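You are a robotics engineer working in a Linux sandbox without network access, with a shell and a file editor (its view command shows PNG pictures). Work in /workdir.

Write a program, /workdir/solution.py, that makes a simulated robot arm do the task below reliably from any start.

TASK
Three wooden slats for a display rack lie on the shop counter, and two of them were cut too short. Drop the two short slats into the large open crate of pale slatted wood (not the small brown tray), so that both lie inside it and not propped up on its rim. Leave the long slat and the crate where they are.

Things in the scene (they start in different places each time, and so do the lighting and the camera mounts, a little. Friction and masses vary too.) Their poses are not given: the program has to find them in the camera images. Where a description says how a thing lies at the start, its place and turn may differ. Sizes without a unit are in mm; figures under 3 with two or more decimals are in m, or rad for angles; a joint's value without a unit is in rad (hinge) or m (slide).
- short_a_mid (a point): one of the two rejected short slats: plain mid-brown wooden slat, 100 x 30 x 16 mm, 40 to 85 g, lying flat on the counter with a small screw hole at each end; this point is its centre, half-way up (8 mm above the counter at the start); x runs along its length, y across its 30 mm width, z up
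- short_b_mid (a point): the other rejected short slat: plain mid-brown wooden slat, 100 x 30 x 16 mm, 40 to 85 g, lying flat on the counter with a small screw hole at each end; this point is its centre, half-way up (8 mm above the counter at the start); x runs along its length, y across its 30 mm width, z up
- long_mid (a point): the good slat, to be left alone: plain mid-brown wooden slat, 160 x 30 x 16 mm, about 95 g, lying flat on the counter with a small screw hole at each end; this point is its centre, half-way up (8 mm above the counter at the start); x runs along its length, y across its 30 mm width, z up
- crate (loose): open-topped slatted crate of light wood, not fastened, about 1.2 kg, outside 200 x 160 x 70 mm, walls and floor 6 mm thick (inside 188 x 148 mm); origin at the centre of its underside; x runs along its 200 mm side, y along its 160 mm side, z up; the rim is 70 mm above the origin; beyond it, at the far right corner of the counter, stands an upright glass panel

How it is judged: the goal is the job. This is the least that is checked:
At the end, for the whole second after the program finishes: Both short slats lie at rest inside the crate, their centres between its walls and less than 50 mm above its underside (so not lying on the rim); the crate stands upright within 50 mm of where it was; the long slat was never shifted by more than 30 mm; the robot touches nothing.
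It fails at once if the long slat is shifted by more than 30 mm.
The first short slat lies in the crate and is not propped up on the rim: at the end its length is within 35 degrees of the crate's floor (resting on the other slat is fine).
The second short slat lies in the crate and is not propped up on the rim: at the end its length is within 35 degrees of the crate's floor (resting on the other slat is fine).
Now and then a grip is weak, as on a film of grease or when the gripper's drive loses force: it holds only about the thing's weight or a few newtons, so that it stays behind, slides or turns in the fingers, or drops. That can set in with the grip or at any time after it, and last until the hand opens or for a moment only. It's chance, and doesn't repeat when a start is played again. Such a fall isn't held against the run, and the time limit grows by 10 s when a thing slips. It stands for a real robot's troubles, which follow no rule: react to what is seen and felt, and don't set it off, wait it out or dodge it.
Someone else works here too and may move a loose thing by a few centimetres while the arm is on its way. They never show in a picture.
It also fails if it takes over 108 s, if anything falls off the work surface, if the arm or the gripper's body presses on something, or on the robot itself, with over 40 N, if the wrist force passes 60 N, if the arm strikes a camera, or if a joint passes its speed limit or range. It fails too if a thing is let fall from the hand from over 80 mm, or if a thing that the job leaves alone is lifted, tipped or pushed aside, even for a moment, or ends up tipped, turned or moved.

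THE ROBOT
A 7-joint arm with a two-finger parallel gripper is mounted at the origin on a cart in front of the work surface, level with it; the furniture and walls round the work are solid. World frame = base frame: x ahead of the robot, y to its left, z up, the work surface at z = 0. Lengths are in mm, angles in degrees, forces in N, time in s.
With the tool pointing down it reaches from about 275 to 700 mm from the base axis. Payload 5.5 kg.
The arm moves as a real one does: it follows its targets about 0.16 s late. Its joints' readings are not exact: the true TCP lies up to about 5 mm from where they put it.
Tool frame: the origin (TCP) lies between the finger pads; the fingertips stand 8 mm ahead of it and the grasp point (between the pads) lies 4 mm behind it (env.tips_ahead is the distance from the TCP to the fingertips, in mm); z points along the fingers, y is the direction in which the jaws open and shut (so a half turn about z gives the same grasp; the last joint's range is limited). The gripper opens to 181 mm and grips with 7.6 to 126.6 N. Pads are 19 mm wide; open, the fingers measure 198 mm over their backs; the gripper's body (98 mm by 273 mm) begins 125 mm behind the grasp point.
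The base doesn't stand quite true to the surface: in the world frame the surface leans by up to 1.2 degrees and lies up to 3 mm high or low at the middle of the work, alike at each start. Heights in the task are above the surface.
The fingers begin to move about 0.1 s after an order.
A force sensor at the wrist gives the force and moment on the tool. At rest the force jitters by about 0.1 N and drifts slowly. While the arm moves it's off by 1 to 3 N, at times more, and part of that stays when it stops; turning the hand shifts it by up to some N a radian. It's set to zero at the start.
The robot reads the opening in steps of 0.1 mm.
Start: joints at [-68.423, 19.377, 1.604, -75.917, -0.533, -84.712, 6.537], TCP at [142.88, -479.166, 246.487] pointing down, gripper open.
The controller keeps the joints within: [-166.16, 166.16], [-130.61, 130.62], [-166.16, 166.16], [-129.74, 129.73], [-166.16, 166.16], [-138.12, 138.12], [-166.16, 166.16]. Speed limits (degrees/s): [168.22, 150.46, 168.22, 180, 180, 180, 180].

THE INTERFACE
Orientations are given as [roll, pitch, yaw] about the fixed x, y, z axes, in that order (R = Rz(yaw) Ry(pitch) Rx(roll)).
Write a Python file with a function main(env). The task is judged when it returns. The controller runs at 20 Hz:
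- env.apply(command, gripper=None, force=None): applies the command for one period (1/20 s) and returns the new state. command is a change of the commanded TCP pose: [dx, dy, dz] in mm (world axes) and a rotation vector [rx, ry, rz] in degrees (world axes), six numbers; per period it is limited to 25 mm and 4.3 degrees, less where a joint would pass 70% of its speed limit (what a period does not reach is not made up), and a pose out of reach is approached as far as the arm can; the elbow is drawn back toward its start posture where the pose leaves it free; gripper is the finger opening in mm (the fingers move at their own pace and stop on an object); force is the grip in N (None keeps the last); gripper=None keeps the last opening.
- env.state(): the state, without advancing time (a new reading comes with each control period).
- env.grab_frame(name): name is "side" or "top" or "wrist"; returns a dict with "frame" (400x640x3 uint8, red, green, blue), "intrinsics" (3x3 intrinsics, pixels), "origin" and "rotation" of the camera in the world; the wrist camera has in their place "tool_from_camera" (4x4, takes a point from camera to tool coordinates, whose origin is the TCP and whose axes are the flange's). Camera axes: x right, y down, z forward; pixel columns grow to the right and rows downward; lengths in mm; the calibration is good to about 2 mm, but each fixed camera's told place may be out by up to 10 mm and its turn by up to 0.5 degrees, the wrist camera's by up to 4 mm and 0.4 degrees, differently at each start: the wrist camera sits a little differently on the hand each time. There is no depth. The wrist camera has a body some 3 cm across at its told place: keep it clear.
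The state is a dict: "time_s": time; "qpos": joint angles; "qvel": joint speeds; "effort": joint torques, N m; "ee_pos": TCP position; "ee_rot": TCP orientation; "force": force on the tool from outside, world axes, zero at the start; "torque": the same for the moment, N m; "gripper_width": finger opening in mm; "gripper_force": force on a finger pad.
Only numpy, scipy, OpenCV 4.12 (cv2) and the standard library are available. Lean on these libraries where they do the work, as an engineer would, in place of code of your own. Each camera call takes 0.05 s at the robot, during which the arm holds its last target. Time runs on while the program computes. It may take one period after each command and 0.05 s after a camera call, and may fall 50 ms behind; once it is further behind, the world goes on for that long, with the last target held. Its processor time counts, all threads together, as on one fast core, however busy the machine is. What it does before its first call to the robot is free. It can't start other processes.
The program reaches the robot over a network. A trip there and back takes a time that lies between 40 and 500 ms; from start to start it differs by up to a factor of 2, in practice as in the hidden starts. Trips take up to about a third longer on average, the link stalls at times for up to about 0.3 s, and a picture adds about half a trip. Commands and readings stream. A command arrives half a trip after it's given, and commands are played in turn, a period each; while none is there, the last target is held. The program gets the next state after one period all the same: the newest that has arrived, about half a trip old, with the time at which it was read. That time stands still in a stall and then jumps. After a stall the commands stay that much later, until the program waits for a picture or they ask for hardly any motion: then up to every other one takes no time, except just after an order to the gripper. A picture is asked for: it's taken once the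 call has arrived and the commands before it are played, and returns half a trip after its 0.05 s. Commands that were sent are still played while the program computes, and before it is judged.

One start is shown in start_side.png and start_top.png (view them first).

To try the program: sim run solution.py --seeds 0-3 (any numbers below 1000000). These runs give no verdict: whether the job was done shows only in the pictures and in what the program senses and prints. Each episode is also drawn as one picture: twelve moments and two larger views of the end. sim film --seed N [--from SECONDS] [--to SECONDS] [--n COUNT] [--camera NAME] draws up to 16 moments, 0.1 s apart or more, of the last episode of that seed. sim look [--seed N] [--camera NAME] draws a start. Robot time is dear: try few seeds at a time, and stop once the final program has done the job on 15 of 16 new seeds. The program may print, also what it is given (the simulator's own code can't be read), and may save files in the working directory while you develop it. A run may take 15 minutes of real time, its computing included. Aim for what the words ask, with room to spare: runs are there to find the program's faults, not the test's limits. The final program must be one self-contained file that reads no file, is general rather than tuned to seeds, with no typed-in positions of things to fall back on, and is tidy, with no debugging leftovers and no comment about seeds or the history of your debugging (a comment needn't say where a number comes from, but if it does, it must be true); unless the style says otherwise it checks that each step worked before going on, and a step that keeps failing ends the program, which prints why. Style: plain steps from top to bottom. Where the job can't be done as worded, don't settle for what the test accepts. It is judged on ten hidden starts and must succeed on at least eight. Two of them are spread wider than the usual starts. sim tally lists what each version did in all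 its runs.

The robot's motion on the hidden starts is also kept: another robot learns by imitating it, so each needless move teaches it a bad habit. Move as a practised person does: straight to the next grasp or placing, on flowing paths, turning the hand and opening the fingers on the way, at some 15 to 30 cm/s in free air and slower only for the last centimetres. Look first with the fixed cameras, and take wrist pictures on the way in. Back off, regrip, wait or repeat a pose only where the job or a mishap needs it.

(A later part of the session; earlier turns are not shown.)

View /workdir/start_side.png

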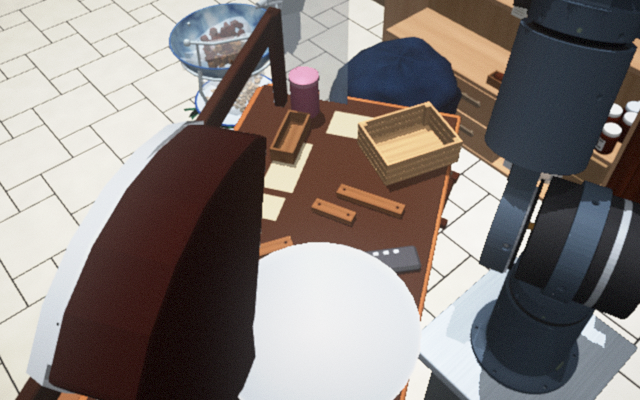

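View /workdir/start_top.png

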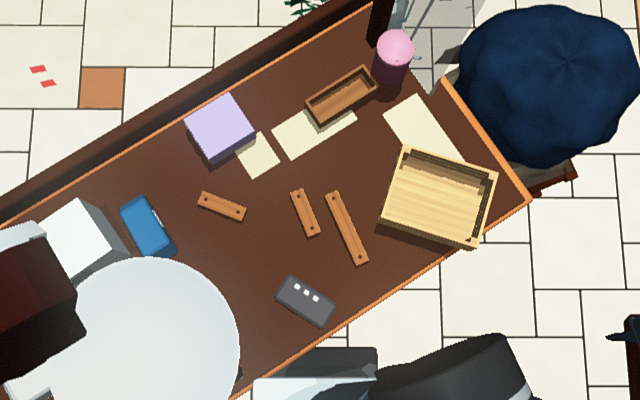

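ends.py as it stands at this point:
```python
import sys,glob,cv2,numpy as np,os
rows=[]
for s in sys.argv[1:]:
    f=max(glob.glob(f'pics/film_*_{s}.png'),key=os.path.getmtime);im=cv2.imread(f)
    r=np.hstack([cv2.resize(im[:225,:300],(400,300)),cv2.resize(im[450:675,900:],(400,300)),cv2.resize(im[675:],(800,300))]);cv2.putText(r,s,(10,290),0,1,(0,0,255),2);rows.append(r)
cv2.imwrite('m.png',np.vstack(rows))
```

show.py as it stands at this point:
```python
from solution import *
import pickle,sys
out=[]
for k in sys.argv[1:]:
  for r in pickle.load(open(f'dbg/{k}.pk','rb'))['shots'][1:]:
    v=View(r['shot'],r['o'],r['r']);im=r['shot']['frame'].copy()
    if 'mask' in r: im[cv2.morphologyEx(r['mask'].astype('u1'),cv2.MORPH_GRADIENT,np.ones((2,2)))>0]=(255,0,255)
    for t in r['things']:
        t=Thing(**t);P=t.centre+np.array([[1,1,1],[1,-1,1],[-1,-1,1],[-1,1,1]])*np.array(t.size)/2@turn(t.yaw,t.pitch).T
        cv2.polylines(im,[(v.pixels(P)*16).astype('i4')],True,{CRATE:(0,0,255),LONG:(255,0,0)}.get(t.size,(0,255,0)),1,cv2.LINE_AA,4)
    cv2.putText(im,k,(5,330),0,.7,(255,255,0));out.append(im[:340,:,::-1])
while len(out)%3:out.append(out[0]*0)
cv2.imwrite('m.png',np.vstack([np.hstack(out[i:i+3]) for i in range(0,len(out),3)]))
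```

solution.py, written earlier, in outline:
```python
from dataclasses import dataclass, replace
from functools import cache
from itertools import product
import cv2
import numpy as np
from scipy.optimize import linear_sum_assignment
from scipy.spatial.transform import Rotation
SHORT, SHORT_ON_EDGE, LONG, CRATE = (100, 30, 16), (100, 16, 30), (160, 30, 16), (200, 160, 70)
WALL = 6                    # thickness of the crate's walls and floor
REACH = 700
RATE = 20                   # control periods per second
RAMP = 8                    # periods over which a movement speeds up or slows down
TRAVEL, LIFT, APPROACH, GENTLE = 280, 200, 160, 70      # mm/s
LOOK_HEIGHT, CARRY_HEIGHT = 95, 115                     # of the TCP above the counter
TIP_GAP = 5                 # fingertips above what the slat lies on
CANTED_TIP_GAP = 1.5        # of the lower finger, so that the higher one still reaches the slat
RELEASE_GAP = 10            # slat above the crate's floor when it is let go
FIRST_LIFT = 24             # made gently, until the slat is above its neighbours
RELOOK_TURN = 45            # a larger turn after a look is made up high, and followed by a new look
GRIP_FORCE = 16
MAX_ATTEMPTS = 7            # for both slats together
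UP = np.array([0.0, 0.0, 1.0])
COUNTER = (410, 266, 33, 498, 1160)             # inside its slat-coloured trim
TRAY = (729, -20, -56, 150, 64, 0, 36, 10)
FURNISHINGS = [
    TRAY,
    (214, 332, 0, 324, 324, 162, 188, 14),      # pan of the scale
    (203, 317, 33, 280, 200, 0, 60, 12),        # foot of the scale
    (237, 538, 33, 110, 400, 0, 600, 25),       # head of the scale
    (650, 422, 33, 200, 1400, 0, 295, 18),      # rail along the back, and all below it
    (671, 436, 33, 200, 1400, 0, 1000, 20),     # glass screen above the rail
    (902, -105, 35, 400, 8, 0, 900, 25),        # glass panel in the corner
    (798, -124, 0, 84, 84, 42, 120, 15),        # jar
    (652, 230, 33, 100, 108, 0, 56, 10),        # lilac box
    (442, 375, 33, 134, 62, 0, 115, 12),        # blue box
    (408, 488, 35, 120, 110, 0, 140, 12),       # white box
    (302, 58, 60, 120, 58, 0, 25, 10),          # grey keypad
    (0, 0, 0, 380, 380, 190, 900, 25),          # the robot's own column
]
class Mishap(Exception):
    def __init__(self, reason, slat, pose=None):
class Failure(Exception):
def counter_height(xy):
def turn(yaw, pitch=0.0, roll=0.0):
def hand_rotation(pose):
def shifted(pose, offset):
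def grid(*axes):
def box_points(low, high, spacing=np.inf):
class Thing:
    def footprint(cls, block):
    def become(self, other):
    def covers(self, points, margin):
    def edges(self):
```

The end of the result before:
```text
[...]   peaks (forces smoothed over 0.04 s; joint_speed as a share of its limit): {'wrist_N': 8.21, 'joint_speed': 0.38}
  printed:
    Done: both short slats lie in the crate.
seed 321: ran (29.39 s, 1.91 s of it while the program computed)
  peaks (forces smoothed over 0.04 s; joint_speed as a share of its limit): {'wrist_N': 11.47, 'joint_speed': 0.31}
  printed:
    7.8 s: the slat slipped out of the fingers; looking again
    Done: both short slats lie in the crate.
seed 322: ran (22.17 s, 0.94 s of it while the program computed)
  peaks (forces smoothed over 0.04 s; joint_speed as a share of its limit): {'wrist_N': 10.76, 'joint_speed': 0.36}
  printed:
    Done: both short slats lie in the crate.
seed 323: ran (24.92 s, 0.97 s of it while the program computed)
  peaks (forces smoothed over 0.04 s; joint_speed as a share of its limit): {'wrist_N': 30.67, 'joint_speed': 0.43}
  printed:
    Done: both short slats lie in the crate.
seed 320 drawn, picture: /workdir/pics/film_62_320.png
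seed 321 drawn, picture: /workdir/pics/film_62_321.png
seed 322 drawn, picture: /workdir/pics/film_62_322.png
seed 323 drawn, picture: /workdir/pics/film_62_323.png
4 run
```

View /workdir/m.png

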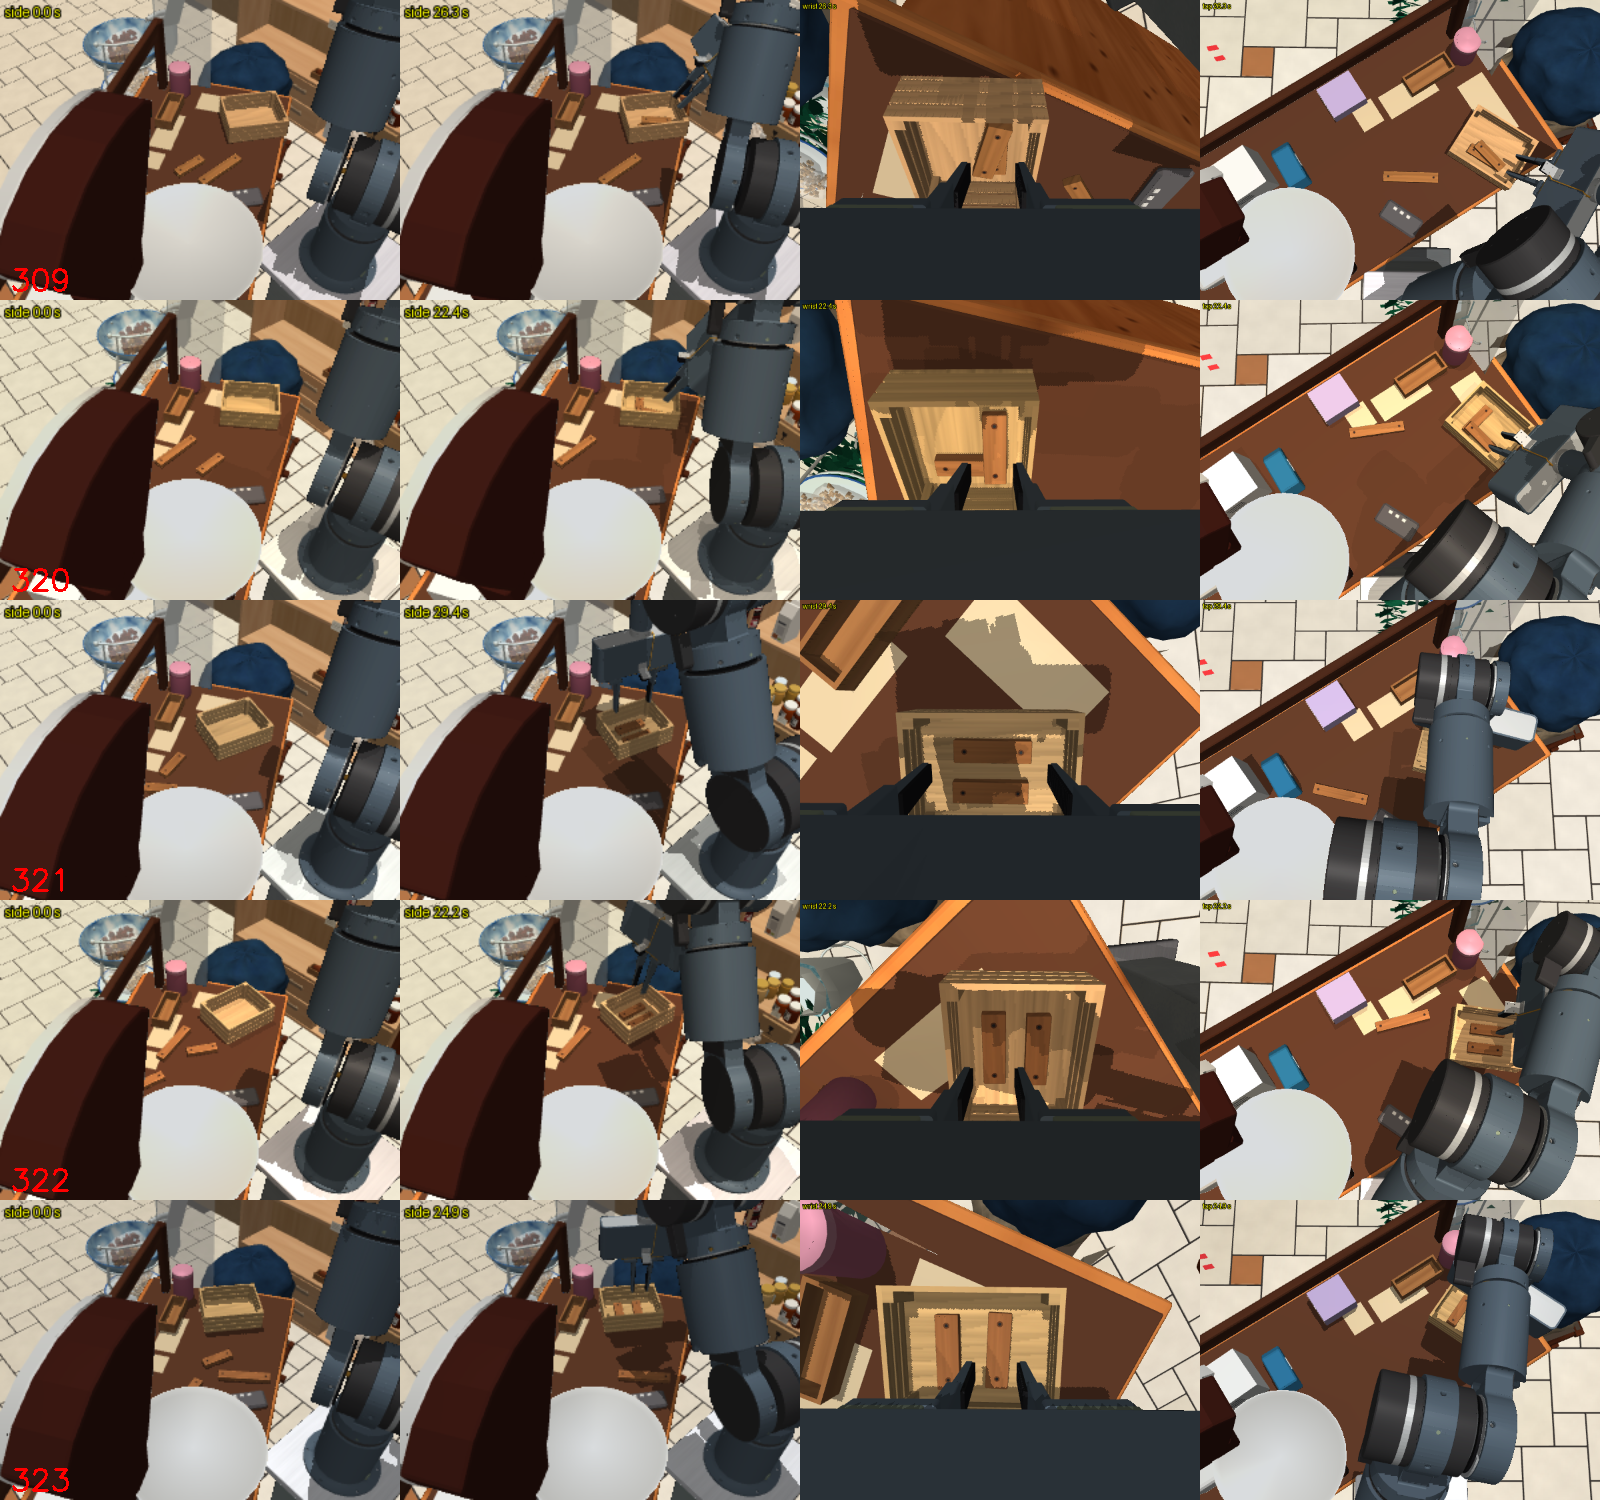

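```bash
cd /workdir && sim run solution.py --seeds 324-327 && python3 ends.py 324 325 326 327
```

View /workdir/m.png

```text
seed 324: ran (22.97 s, 0.91 s of it while the program computed)
  peaks (forces smoothed over 0.04 s; joint_speed as a share of its limit): {'wrist_N': 12.12, 'joint_speed': 0.27}
  printed:
    Done: both short slats lie in the crate.
seed 325: ran (22.32 s, 0.82 s of it while the program computed)
  peaks (forces smoothed over 0.04 s; joint_speed as a share of its limit): {'wrist_N': 11.23, 'joint_speed': 0.32}; upsets: ['short_a was moved 24 mm at 3.7 s']
  printed:
    Done: both short slats lie in the crate.
seed 326: ran (24.35 s, 0.96 s of it while the program computed)
  peaks (forces smoothed over 0.04 s; joint_speed as a share of its limit): {'wrist_N': 10.65, 'joint_speed': 0.36}
  printed:
    Done: both short slats lie in the crate.
seed 327: ran (24.13 s, 0.86 s of it while the program computed)
  peaks (forces smoothed over 0.04 s; joint_speed as a share of its limit): {'wrist_N': 11.85, 'joint_speed': 0.31}; upsets: ['short_a was moved 25 mm at 3.6 s']
  printed:
    Done: both short slats lie in the crate.
seed 324 drawn, picture: /workdir/pics/film_66_324.png
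seed 325 drawn, picture: /workdir/pics/film_66_325.png
seed 326 drawn, picture: /workdir/pics/film_66_326.png
seed 327 drawn, picture: /workdir/pics/film_66_327.png
4 run
```

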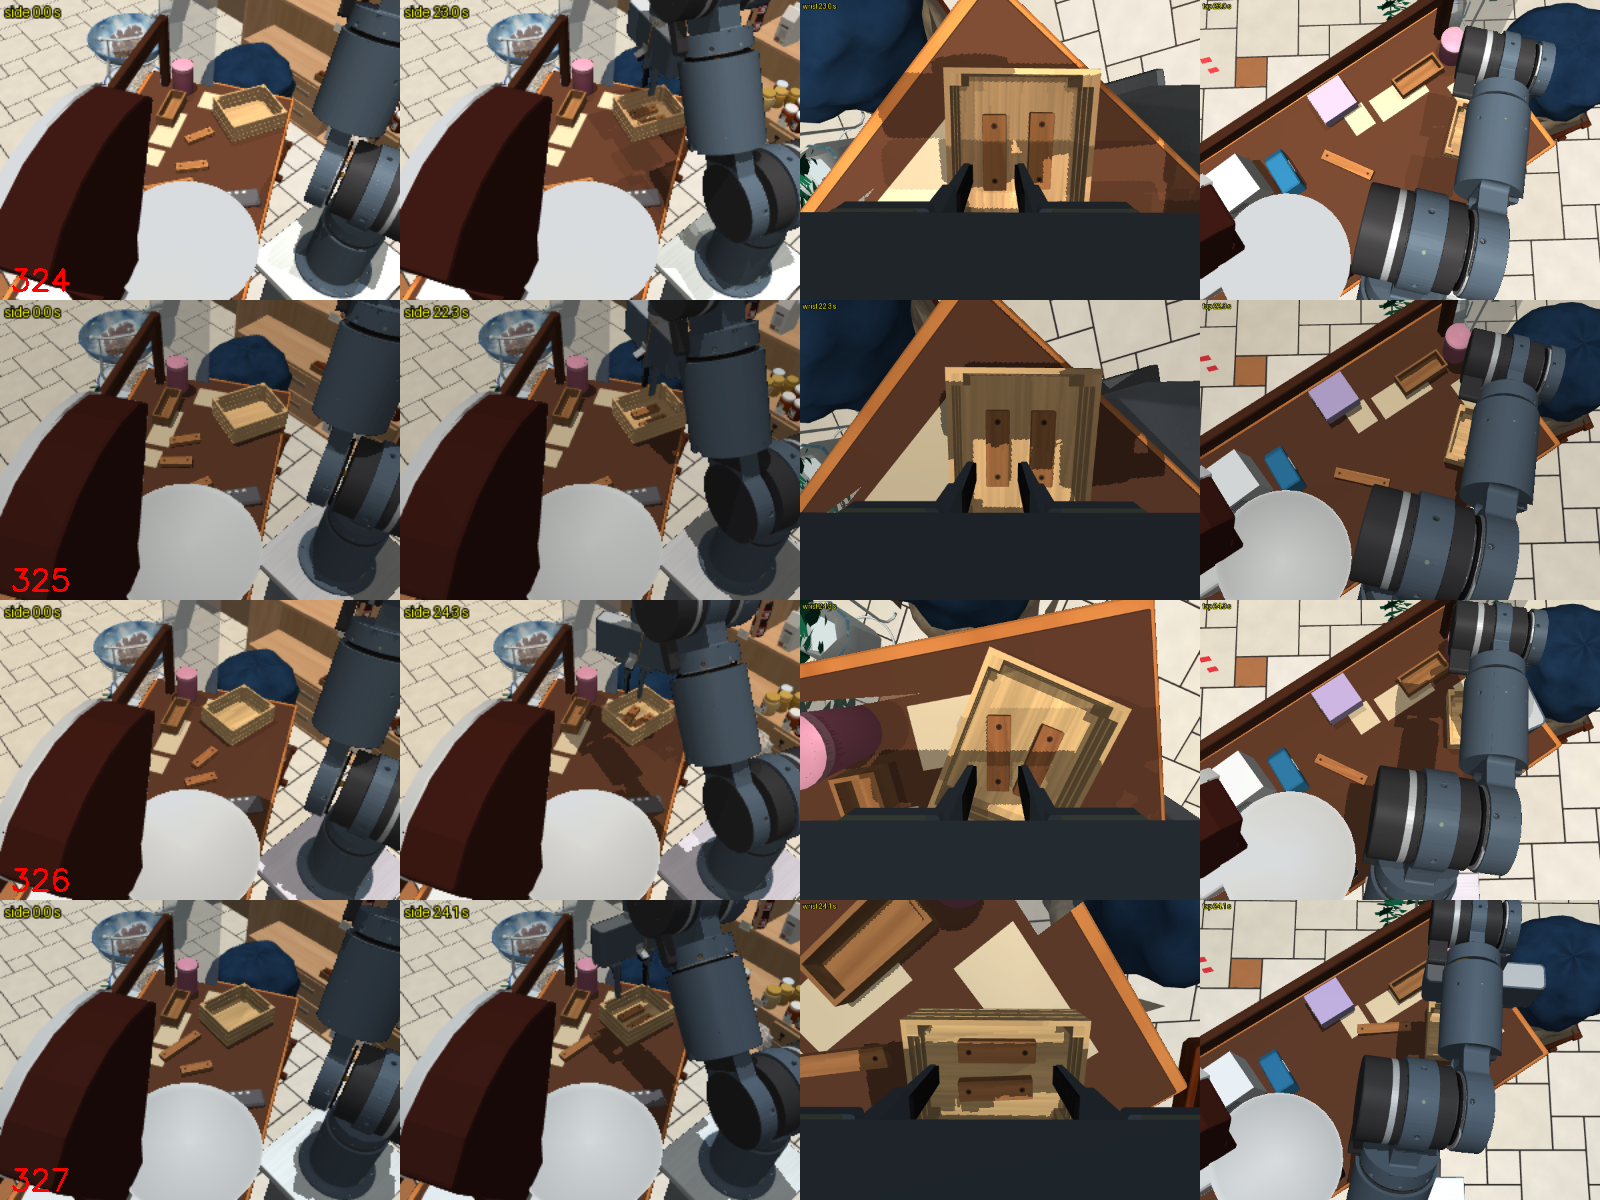

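```bash
cd /workdir && sim run solution.py --seeds 328-331 && python3 ends.py 328 329 330 331
```

View /workdir/m.png

```text
seed 328: ran (26.28 s, 1.04 s of it while the program computed)
  peaks (forces smoothed over 0.04 s; joint_speed as a share of its limit): {'wrist_N': 7.37, 'joint_speed': 0.34}; upsets: ['short_a was moved 34 mm at 4.5 s']
  printed:
    Done: both short slats lie in the crate.
seed 329: ran (24.66 s, 0.95 s of it while the program computed)
  peaks (forces smoothed over 0.04 s; joint_speed as a share of its limit): {'wrist_N': 9.6, 'joint_speed': 0.25}
  printed:
    Done: both short slats lie in the crate.
seed 330: ran (24.18 s, 0.84 s of it while the program computed)
  peaks (forces smoothed over 0.04 s; joint_speed as a share of its limit): {'wrist_N': 10.38, 'joint_speed': 0.34}
  printed:
    Done: both short slats lie in the crate.
seed 331: ran (20.31 s, 3.42 s of it while the program computed)
  peaks (forces smoothed over 0.04 s; joint_speed as a share of its limit): {'wrist_N': 10.28, 'joint_speed': 0.29}; upsets: ['short_a was moved 25 mm at 12.5 s']
  printed:
    13.4 s: there is no longer room to grip the slat; looking again
    Stopped: there is no room to grip the slat.
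seed 328 drawn, picture: /workdir/pics/film_70_328.png
seed 329 drawn, picture: /workdir/pics/film_70_329.png
seed 330 drawn, picture: /workdir/pics/film_70_330.png
seed 331 drawn, picture: /workdir/pics/film_70_331.png
4 run
```

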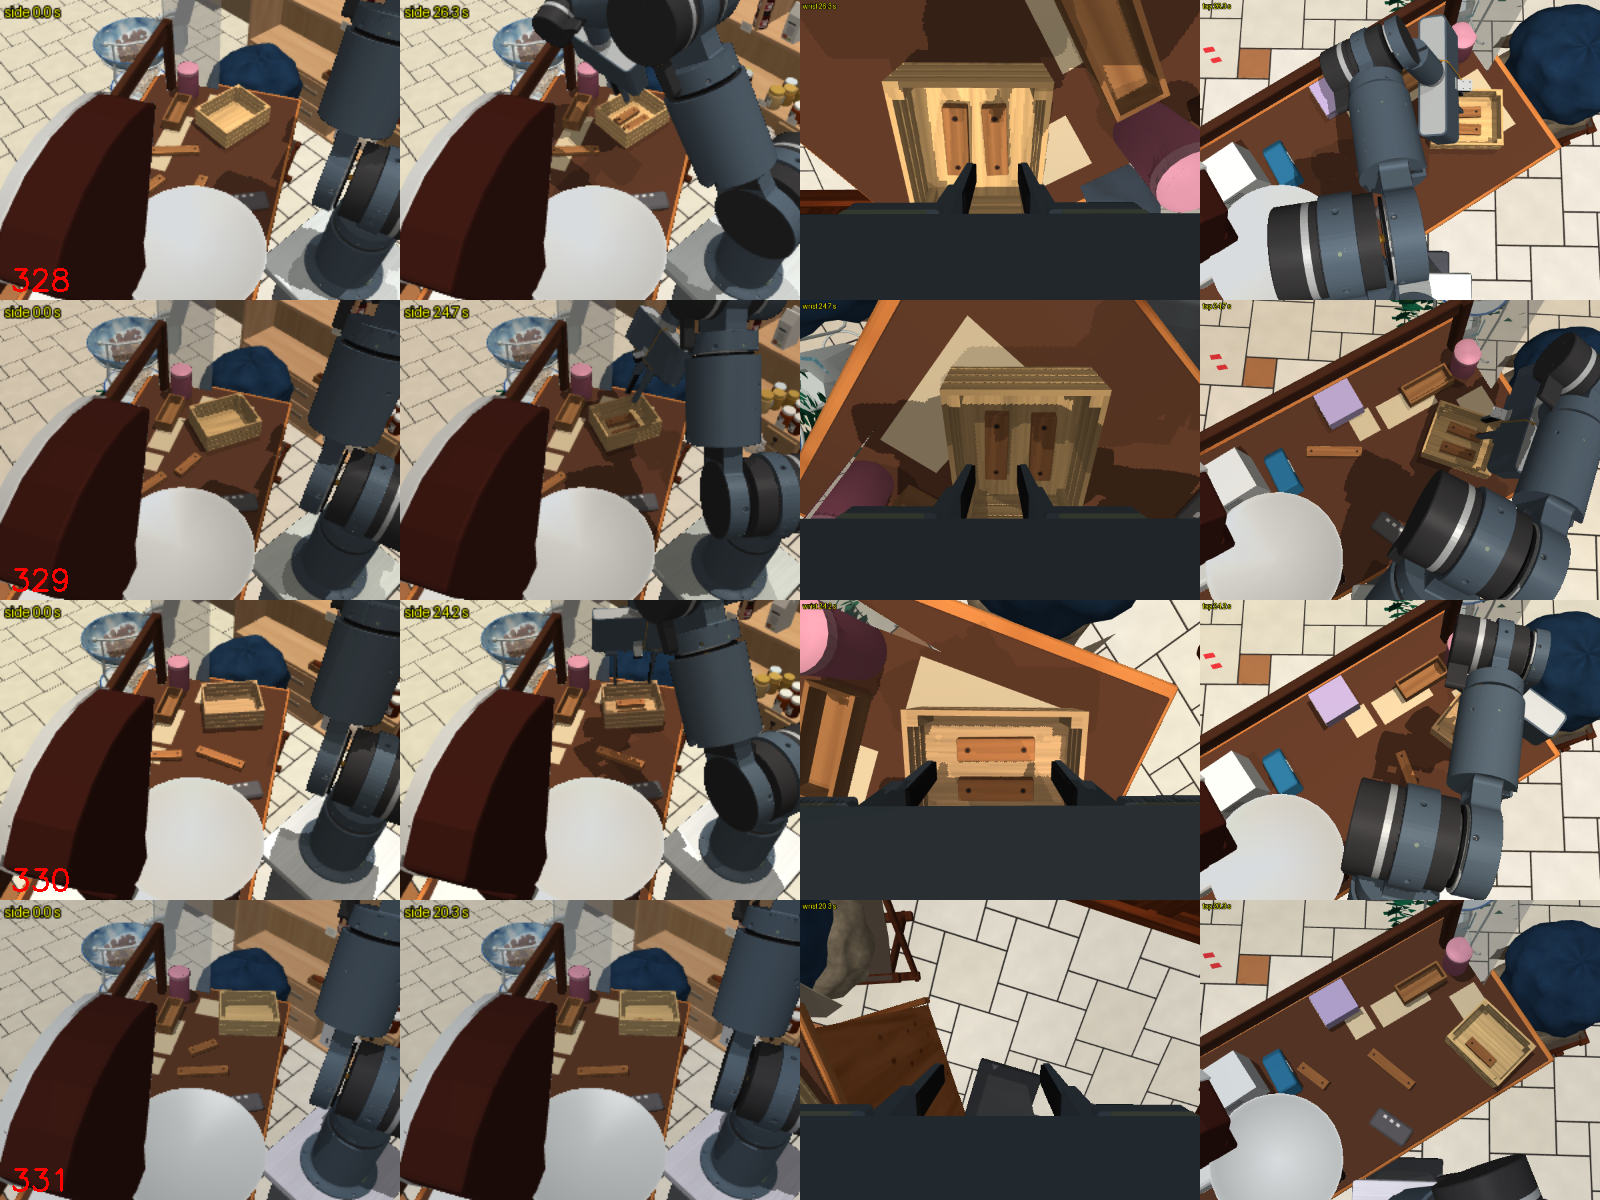

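```bash
cd /workdir && rm dbg/*; cat solution.py hooks.py > dev.py; sim run dev.py --seeds 331; python3 show.py 0
```

View /workdir/m.png

```text
seed 331: ran (20.29 s, 3.38 s of it while the program computed)
  peaks (forces smoothed over 0.04 s; joint_speed as a share of its limit): {'wrist_N': 10.29, 'joint_speed': 0.29}; upsets: ['short_a was moved 25 mm at 12.6 s']
  printed:
    top (200, 160, 70) [ 545.  -227.9   36.2] y-134 p0 q0.99 | (160, 30, 16) [466.5  56.9   5.5] y-128 p0 q0.98 | (100, 30, 16) [541.6 -14.5   5.7] y-104 p0 q0.98 | (100, 30, 16) [448.8 261.7   2.3] y-126 p0 q0.98
    t4.7 look cmd [ 541.6  -14.5   92.7 -104.    -0.    -0. ] err [ 0.1 -0.3  1.5  0.1 -0.1  0.1] w55.9 f0.0
        (100, 30, 16) [542.8 -14.7   5.7] y-104 p0 q0.97 | (160, 30, 16) [468.1  57.    5.5] y-129 p0 q0.73
      grasp [ 542.8  -14.7   10.7 -104.1    0.     0. ] skew 0 open 56 cost 0
    t8.6 look cmd [ 525.6 -209.1  116.1 -134.     0.     0. ] err [-0.5 -0.5  1.7 -0.1 -0.   0.1] w29.8 f16.0
        (200, 160, 70) [ 543.8 -225.9   36.2] y-134 p0 q0.98
    t13.5 look cmd [459.5 207.1  89.3 -80.5  35.    0. ] err [ 0.1  0.4  1.4  0.2 -0.1  0.1] w91.9 f0.0
        (100, 30, 16) [439.8 288.3   2. ] y-127 p0 q0.93
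    13.5 s: there is no longer room to grip the slat; looking again
    top (200, 160, 70) [ 545.  -227.9   36.2] y-134 p0 q0.99 | (160, 30, 16) [466.5  56.8   5.5] y-128 p0 q0.98 | (100, 30, 16) [ 524.3 -207.2   15.1] y-134 p0 q0.00 | (100, 30, 16) [441.4 286.    2. ] y-126 p0 q0.98
    Stopped: there is no room to grip the slat.
    dump 0
seed 331 drawn, picture: /workdir/pics/film_71_331.png
1 run
```

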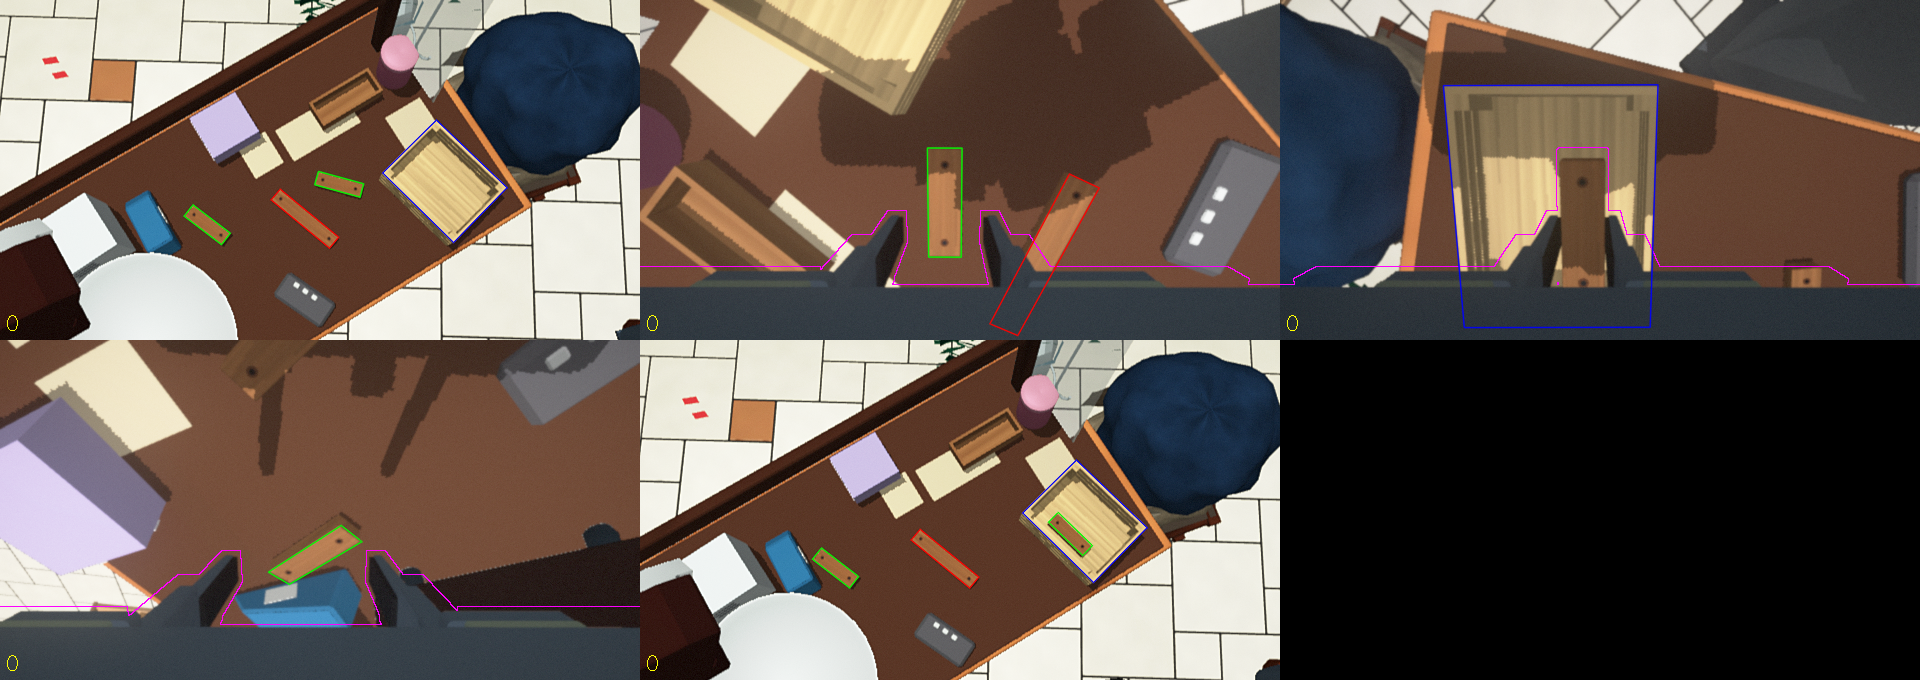

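```bash
cd /workdir && cat > pk3.py <<'E'
from solution import *
np.set_printoptions(precision=2,suppress=True,linewidth=200)
blocks=np.array(FURNISHINGS)
for x,y,yw in((440,288,-127),(420,275,-115),(400,260,-125),(455,300,-110)):
    c=np.array([x,y,0.]);c[2]=counter_height(c)+8;along=turn(yw)[:,0];R=[]
    for flip,skew,lean,shift in product((0,180),range(-75,76,15),range(-56,57,7),(0,12,24,36)):
        span=round(30/np.cos(np.radians(skew))+30*np.tan(np.radians(abs(skew))))
        pose=np.append(c+shift*along+6*UP,(yw+skew+flip,lean,0))
        if not within_reach(pose) or span>160:continue
        way=np.linspace(pose,backed_off(pose,115),4)
        u=intrusion(way,hand_points(span+20),blocks).max(0)
        sq=Thing(SHORT,c+shift*along-shift*turn(skew)@along,yw+skew)
        us=intrusion(pose[None],(sq.edges()-pose[:3])@hand_rotation(pose),blocks).max()
        R.append((u.max(),flip,skew,lean,shift,round(float(us),2),u))
    print(x,y,yw)
    for r in sorted([r for r in R if r[0]<.8],key=lambda r:150*r[0]+abs(r[2])*1.5+abs(r[3]))[:8]:print('  ',round(r[0],2),r[1:6],r[6])
E
OMP_NUM_THREADS=1 python3 pk3.py
```

```text
440 288 -127
   0.08 (0, 45, 56, 0, 1.9) [0.   0.08 0.   0.   0.   0.   0.   0.   0.   0.   0.   0.   0.  ]
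   0.08 (180, 45, -56, 0, 1.9) [0.   0.08 0.   0.   0.   0.   0.   0.   0.   0.   0.   0.   0.  ]
   0.41 (0, 45, 49, 12, 2.46) [0.   0.41 0.   0.   0.   0.   0.   0.   0.   0.   0.   0.   0.  ]
   0.41 (180, 45, -49, 12, 2.46) [0.   0.41 0.   0.   0.   0.   0.   0.   0.   0.   0.   0.   0.  ]
   0.4 (0, 45, 56, 12, 2.46) [0.  0.4 0.  0.  0.  0.  0.  0.  0.  0.  0.  0.  0. ]
   0.4 (180, 45, -56, 12, 2.46) [0.  0.4 0.  0.  0.  0.  0.  0.  0.  0.  0.  0.  0. ]
   0.45 (0, 45, 49, 0, 1.9) [0.   0.45 0.   0.   0.   0.   0.   0.   0.   0.   0.   0.   0.  ]
   0.45 (180, 45, -49, 0, 1.9) [0.   0.45 0.   0.   0.   0.   0.   0.   0.   0.   0.   0.   0.  ]
420 275 -115
   0.12 (180, 60, -14, 36, 3.13) [0.   0.12 0.   0.   0.   0.   0.   0.   0.   0.   0.   0.   0.  ]
   0.16 (0, 60, 21, 36, 3.13) [0.   0.16 0.   0.   0.   0.   0.   0.   0.   0.   0.   0.   0.  ]
   0.16 (180, 60, -21, 36, 3.13) [0.   0.16 0.   0.   0.   0.   0.   0.   0.   0.   0.   0.   0.  ]
   0.19 (0, 60, 28, 36, 3.13) [0.   0.19 0.   0.   0.   0.   0.   0.   0.   0.   0.   0.   0.  ]
   0.19 (180, 60, -28, 36, 3.13) [0.   0.19 0.   0.   0.   0.   0.   0.   0.   0.   0.   0.   0.  ]
   0.2 (0, 60, 35, 36, 3.13) [0.  0.2 0.  0.  0.  0.  0.  0.  0.  0.  0.  0.  0. ]
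   0.2 (180, 60, -35, 36, 3.13) [0.  0.2 0.  0.  0.  0.  0.  0.  0.  0.  0.  0.  0. ]
   0.38 (180, 60, -14, 24, 2.31) [0.   0.38 0.   0.   0.   0.   0.   0.   0.   0.   0.   0.   0.  ]
400 260 -125
455 300 -110
   0.0 (0, 30, 42, 36, 3.03) [0. 0. 0. 0. 0. 0. 0. 0. 0. 0. 0. 0. 0.]
   0.0 (180, 30, -42, 36, 3.03) [0. 0. 0. 0. 0. 0. 0. 0. 0. 0. 0. 0. 0.]
   0.0 (0, 45, 21, 36, 2.96) [0. 0. 0. 0. 0. 0. 0. 0. 0. 0. 0. 0. 0.]
   0.0 (180, 45, -21, 36, 2.96) [0. 0. 0. 0. 0. 0. 0. 0. 0. 0. 0. 0. 0.]
   0.04 (0, 30, 42, 24, 2.71) [0.   0.04 0.   0.   0.   0.   0.   0.   0.   0.   0.   0.   0.  ]
   0.04 (180, 30, -42, 24, 2.71) [0.   0.04 0.   0.   0.   0.   0.   0.   0.   0.   0.   0.   0.  ]
   0.0 (0, 30, 49, 12, 2.39) [0. 0. 0. 0. 0. 0. 0. 0. 0. 0. 0. 0. 0.]
   0.0 (0, 30, 49, 24, 2.71) [0. 0. 0. 0. 0. 0. 0. 0. 0. 0. 0. 0. 0.]
```

```bash
cd /workdir && cat > mc.py <<'E'
import importlib,sys,pickle,numpy as np
from multiprocessing import Pool
S=importlib.import_module(sys.argv[1])
res=list(pickle.load(open('scenes.pk','rb')).values())
F=[S.Thing.footprint(b) for b in S.FURNISHINGS if b[5]==0]
def one(a):
    i,wide=a;rng=np.random.default_rng(i);r=res[i%60]
    for k in range(50):
        sc=S.Scene();T=[S.Thing(s,c.copy(),y) for s,c,y in r];sc.crate,sc.long,sc.shorts=T[0],T[1],T[2:]
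        for t in T[2:]:
            t.centre[:2]+=rng.normal(0,8,2)+wide*(t.centre[:2]-(490,110));t.yaw+=rng.normal(0,8)+wide*(t.yaw+105)
        if rng.random()<.45:
            a=rng.uniform(0,6.28);T[2+rng.integers(2)].centre[:2]+=rng.uniform(15,35)*np.array([np.cos(a),np.sin(a)])
        if not any(o.covers(t.edges(),4).any() for t in T[2:] for o in F+T if o is not t) and all(np.hypot(*(t.edges()[:,:2]-(214,332)).T).min()>160 for t in T[2:]):break
    else:return None
    now=np.array([143,-479,246,-73.4,0,0]);todo=list(sc.shorts);kinds=''
    while todo:
        gs=[g for s in todo if(g:=S.plan_grasp(sc,s,now))]
        if not gs:return 'NOGRASP',todo[0].centre[:2].round(),round(todo[0].yaw),round(float(np.linalg.norm(todo[0].centre-sc.long.centre)))
        g=min(gs,key=lambda g:g.cost);kinds+='s' if g.span!=g.width else 'c' if g.pose[5] else 'o'
        try:now,laid=S.plan_release(sc,g,g.pose)
        except S.Failure:return 'NORELEASE',g.pose.round()
        g.slat.become(laid);todo.remove(g.slat)
    return kinds,
if __name__=='__main__':
    from collections import Counter
    with Pool() as p:
        for wide,n in((0,480),(.2,240)):
            R=[r for r in p.map(one,[(i,wide) for i in range(n)],4) if r]
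            print(wide,len(R),Counter(r[0] for r in R))
            for r in R:
                if r[0][0]=='N':print('  ',r)
E
time OMP_NUM_THREADS=1 python3 mc.py solution
```

```text
0 480 Counter({'oo': 455, 'oc': 18, 'os': 7})
0.2 240 Counter({'oo': 214, 'oc': 11, 'os': 10, 'NOGRASP': 5})
   ('NOGRASP', array([509., 329.]), -118, 177)
   ('NOGRASP', array([538., 325.]), -90, 252)
   ('NOGRASP', array([519., 339.]), -118, 186)
   ('NOGRASP', array([531., 325.]), -98, 254)
   ('NOGRASP', array([504., 333.]), -128, 181)

real	0m43.276s
user	2m43.959s
sys	0m3.729s
```

```bash
cd /workdir && sim run solution.py --seeds 332-335 && python3 ends.py 332 333 334 335
```

View /workdir/m.png

```text
seed 332: ran (22.21 s, 0.82 s of it while the program computed)
  peaks (forces smoothed over 0.04 s; joint_speed as a share of its limit): {'wrist_N': 11.36, 'joint_speed': 0.29}; upsets: ['short_a was moved 22 mm at 3.2 s']
  printed:
    Done: both short slats lie in the crate.
seed 333: ran (24.93 s, 0.92 s of it while the program computed)
  peaks (forces smoothed over 0.04 s; joint_speed as a share of its limit): {'wrist_N': 17.29, 'joint_speed': 0.25}
  printed:
    Done: both short slats lie in the crate.
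seed 334: ran (22.29 s, 0.83 s of it while the program computed)
  peaks (forces smoothed over 0.04 s; joint_speed as a share of its limit): {'wrist_N': 10.97, 'joint_speed': 0.27}; upsets: ['short_a was moved 20 mm at 3.3 s']
  printed:
    Done: both short slats lie in the crate.
seed 335: ran (22.28 s, 0.92 s of it while the program computed)
  peaks (forces smoothed over 0.04 s; joint_speed as a share of its limit): {'wrist_N': 10.13, 'joint_speed': 0.3}
  printed:
    Done: both short slats lie in the crate.
seed 332 drawn, picture: /workdir/pics/film_75_332.png
seed 333 drawn, picture: /workdir/pics/film_75_333.png
seed 334 drawn, picture: /workdir/pics/film_75_334.png
seed 335 drawn, picture: /workdir/pics/film_75_335.png
4 run
```

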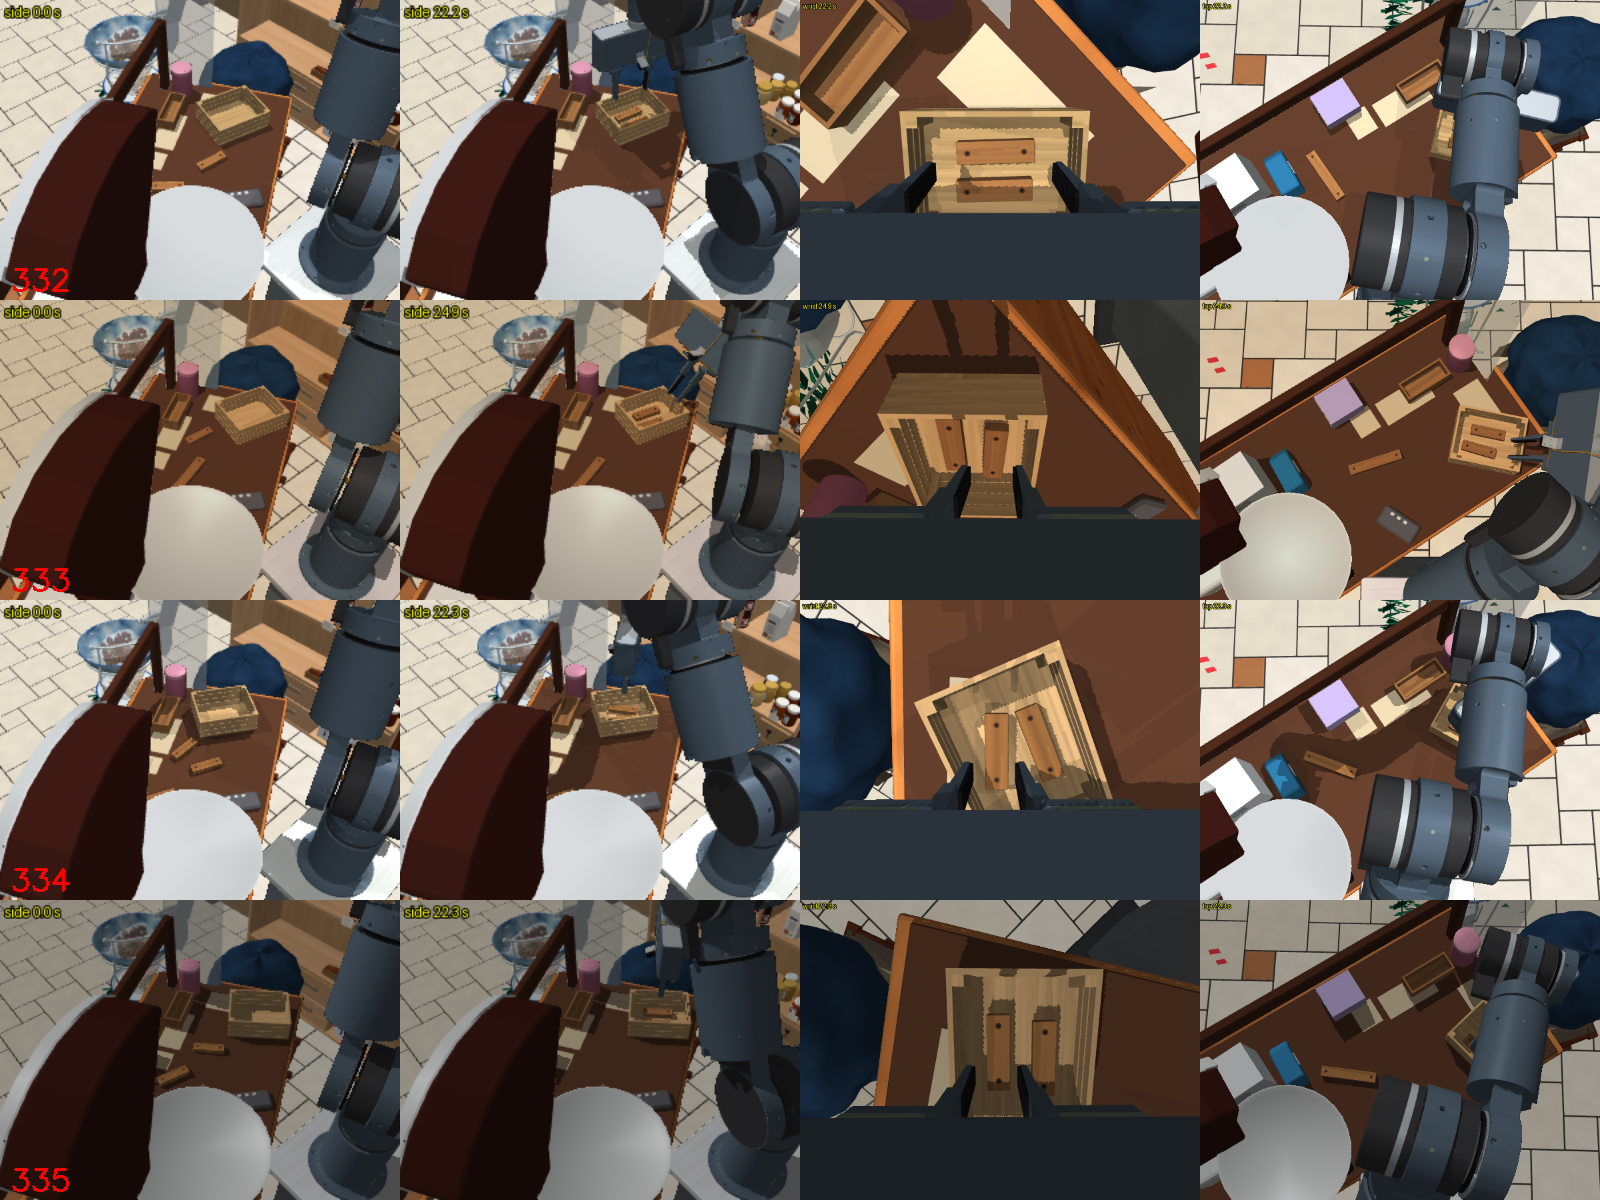

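```bash
cd /workdir && sim tally | tail -40; mkdir -p scratch; for f in *.py *.pk r.txt m.png m2.png data dbg keep looks; do [ "$f" != solution.py ] && mv "$f" scratch/; done; rm -rf __pycache__; ls; grep -nE "seed|debug|open\(|pickle" solution.py; wc -l solution.py
```

```text
versions 1-9: 31 runs
version 10, gt.py: 1 runs, on seeds 202; peak wrist force 3 N, highest fall 5 mm, largest shift of a thing to be left alone 0 mm
version 11, dev.py: 4 runs, on seeds 143,200,203,207; peak wrist force 32 N, highest fall 20 mm, largest shift of a thing to be left alone 0 mm
version 12, inj_run.py: 1 runs, on seeds 204; peak wrist force 12 N, highest fall 30 mm, largest shift of a thing to be left alone 0 mm
version 13, inj_run.py: 1 runs, on seeds 206; peak wrist force 32 N, highest fall 17 mm, largest shift of a thing to be left alone 0 mm
version 14, inj_run.py: 1 runs, on seeds 202; peak wrist force 11 N, highest fall 29 mm, largest shift of a thing to be left alone 0 mm
version 15, inj_run.py: 1 runs, on seeds 205; peak wrist force 13 N, highest fall 54 mm, largest shift of a thing to be left alone 0 mm
version 16, dev.py: 2 runs, on seeds 131,303; peak wrist force 25 N, highest fall 5 mm, largest shift of a thing to be left alone 0 mm
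version 17, solution.py: 12 runs, on seeds 300-311; peak wrist force 30 N, highest fall 16 mm, largest shift of a thing to be left alone 0 mm
version 18, dev.py: 1 runs, on seeds 309; peak wrist force 10 N, highest fall 4 mm, largest shift of a thing to be left alone 0 mm
version 19, dev.py: 2 runs, on seeds 143,309; peak wrist force 12 N, highest fall 4 mm, largest shift of a thing to be left alone 0 mm
version 20, solution.py as it stands: 17 runs, on seeds 309,320-335; peak wrist force 31 N, highest fall 12 mm, largest shift of a thing to be left alone 0 mm
version 21, dev.py: 1 runs, on seeds 331; peak wrist force 10 N, highest fall 2 mm, largest shift of a thing to be left alone 0 mm
pics
scratch
solution.py
start_side.png
start_top.png
819 solution.py
```

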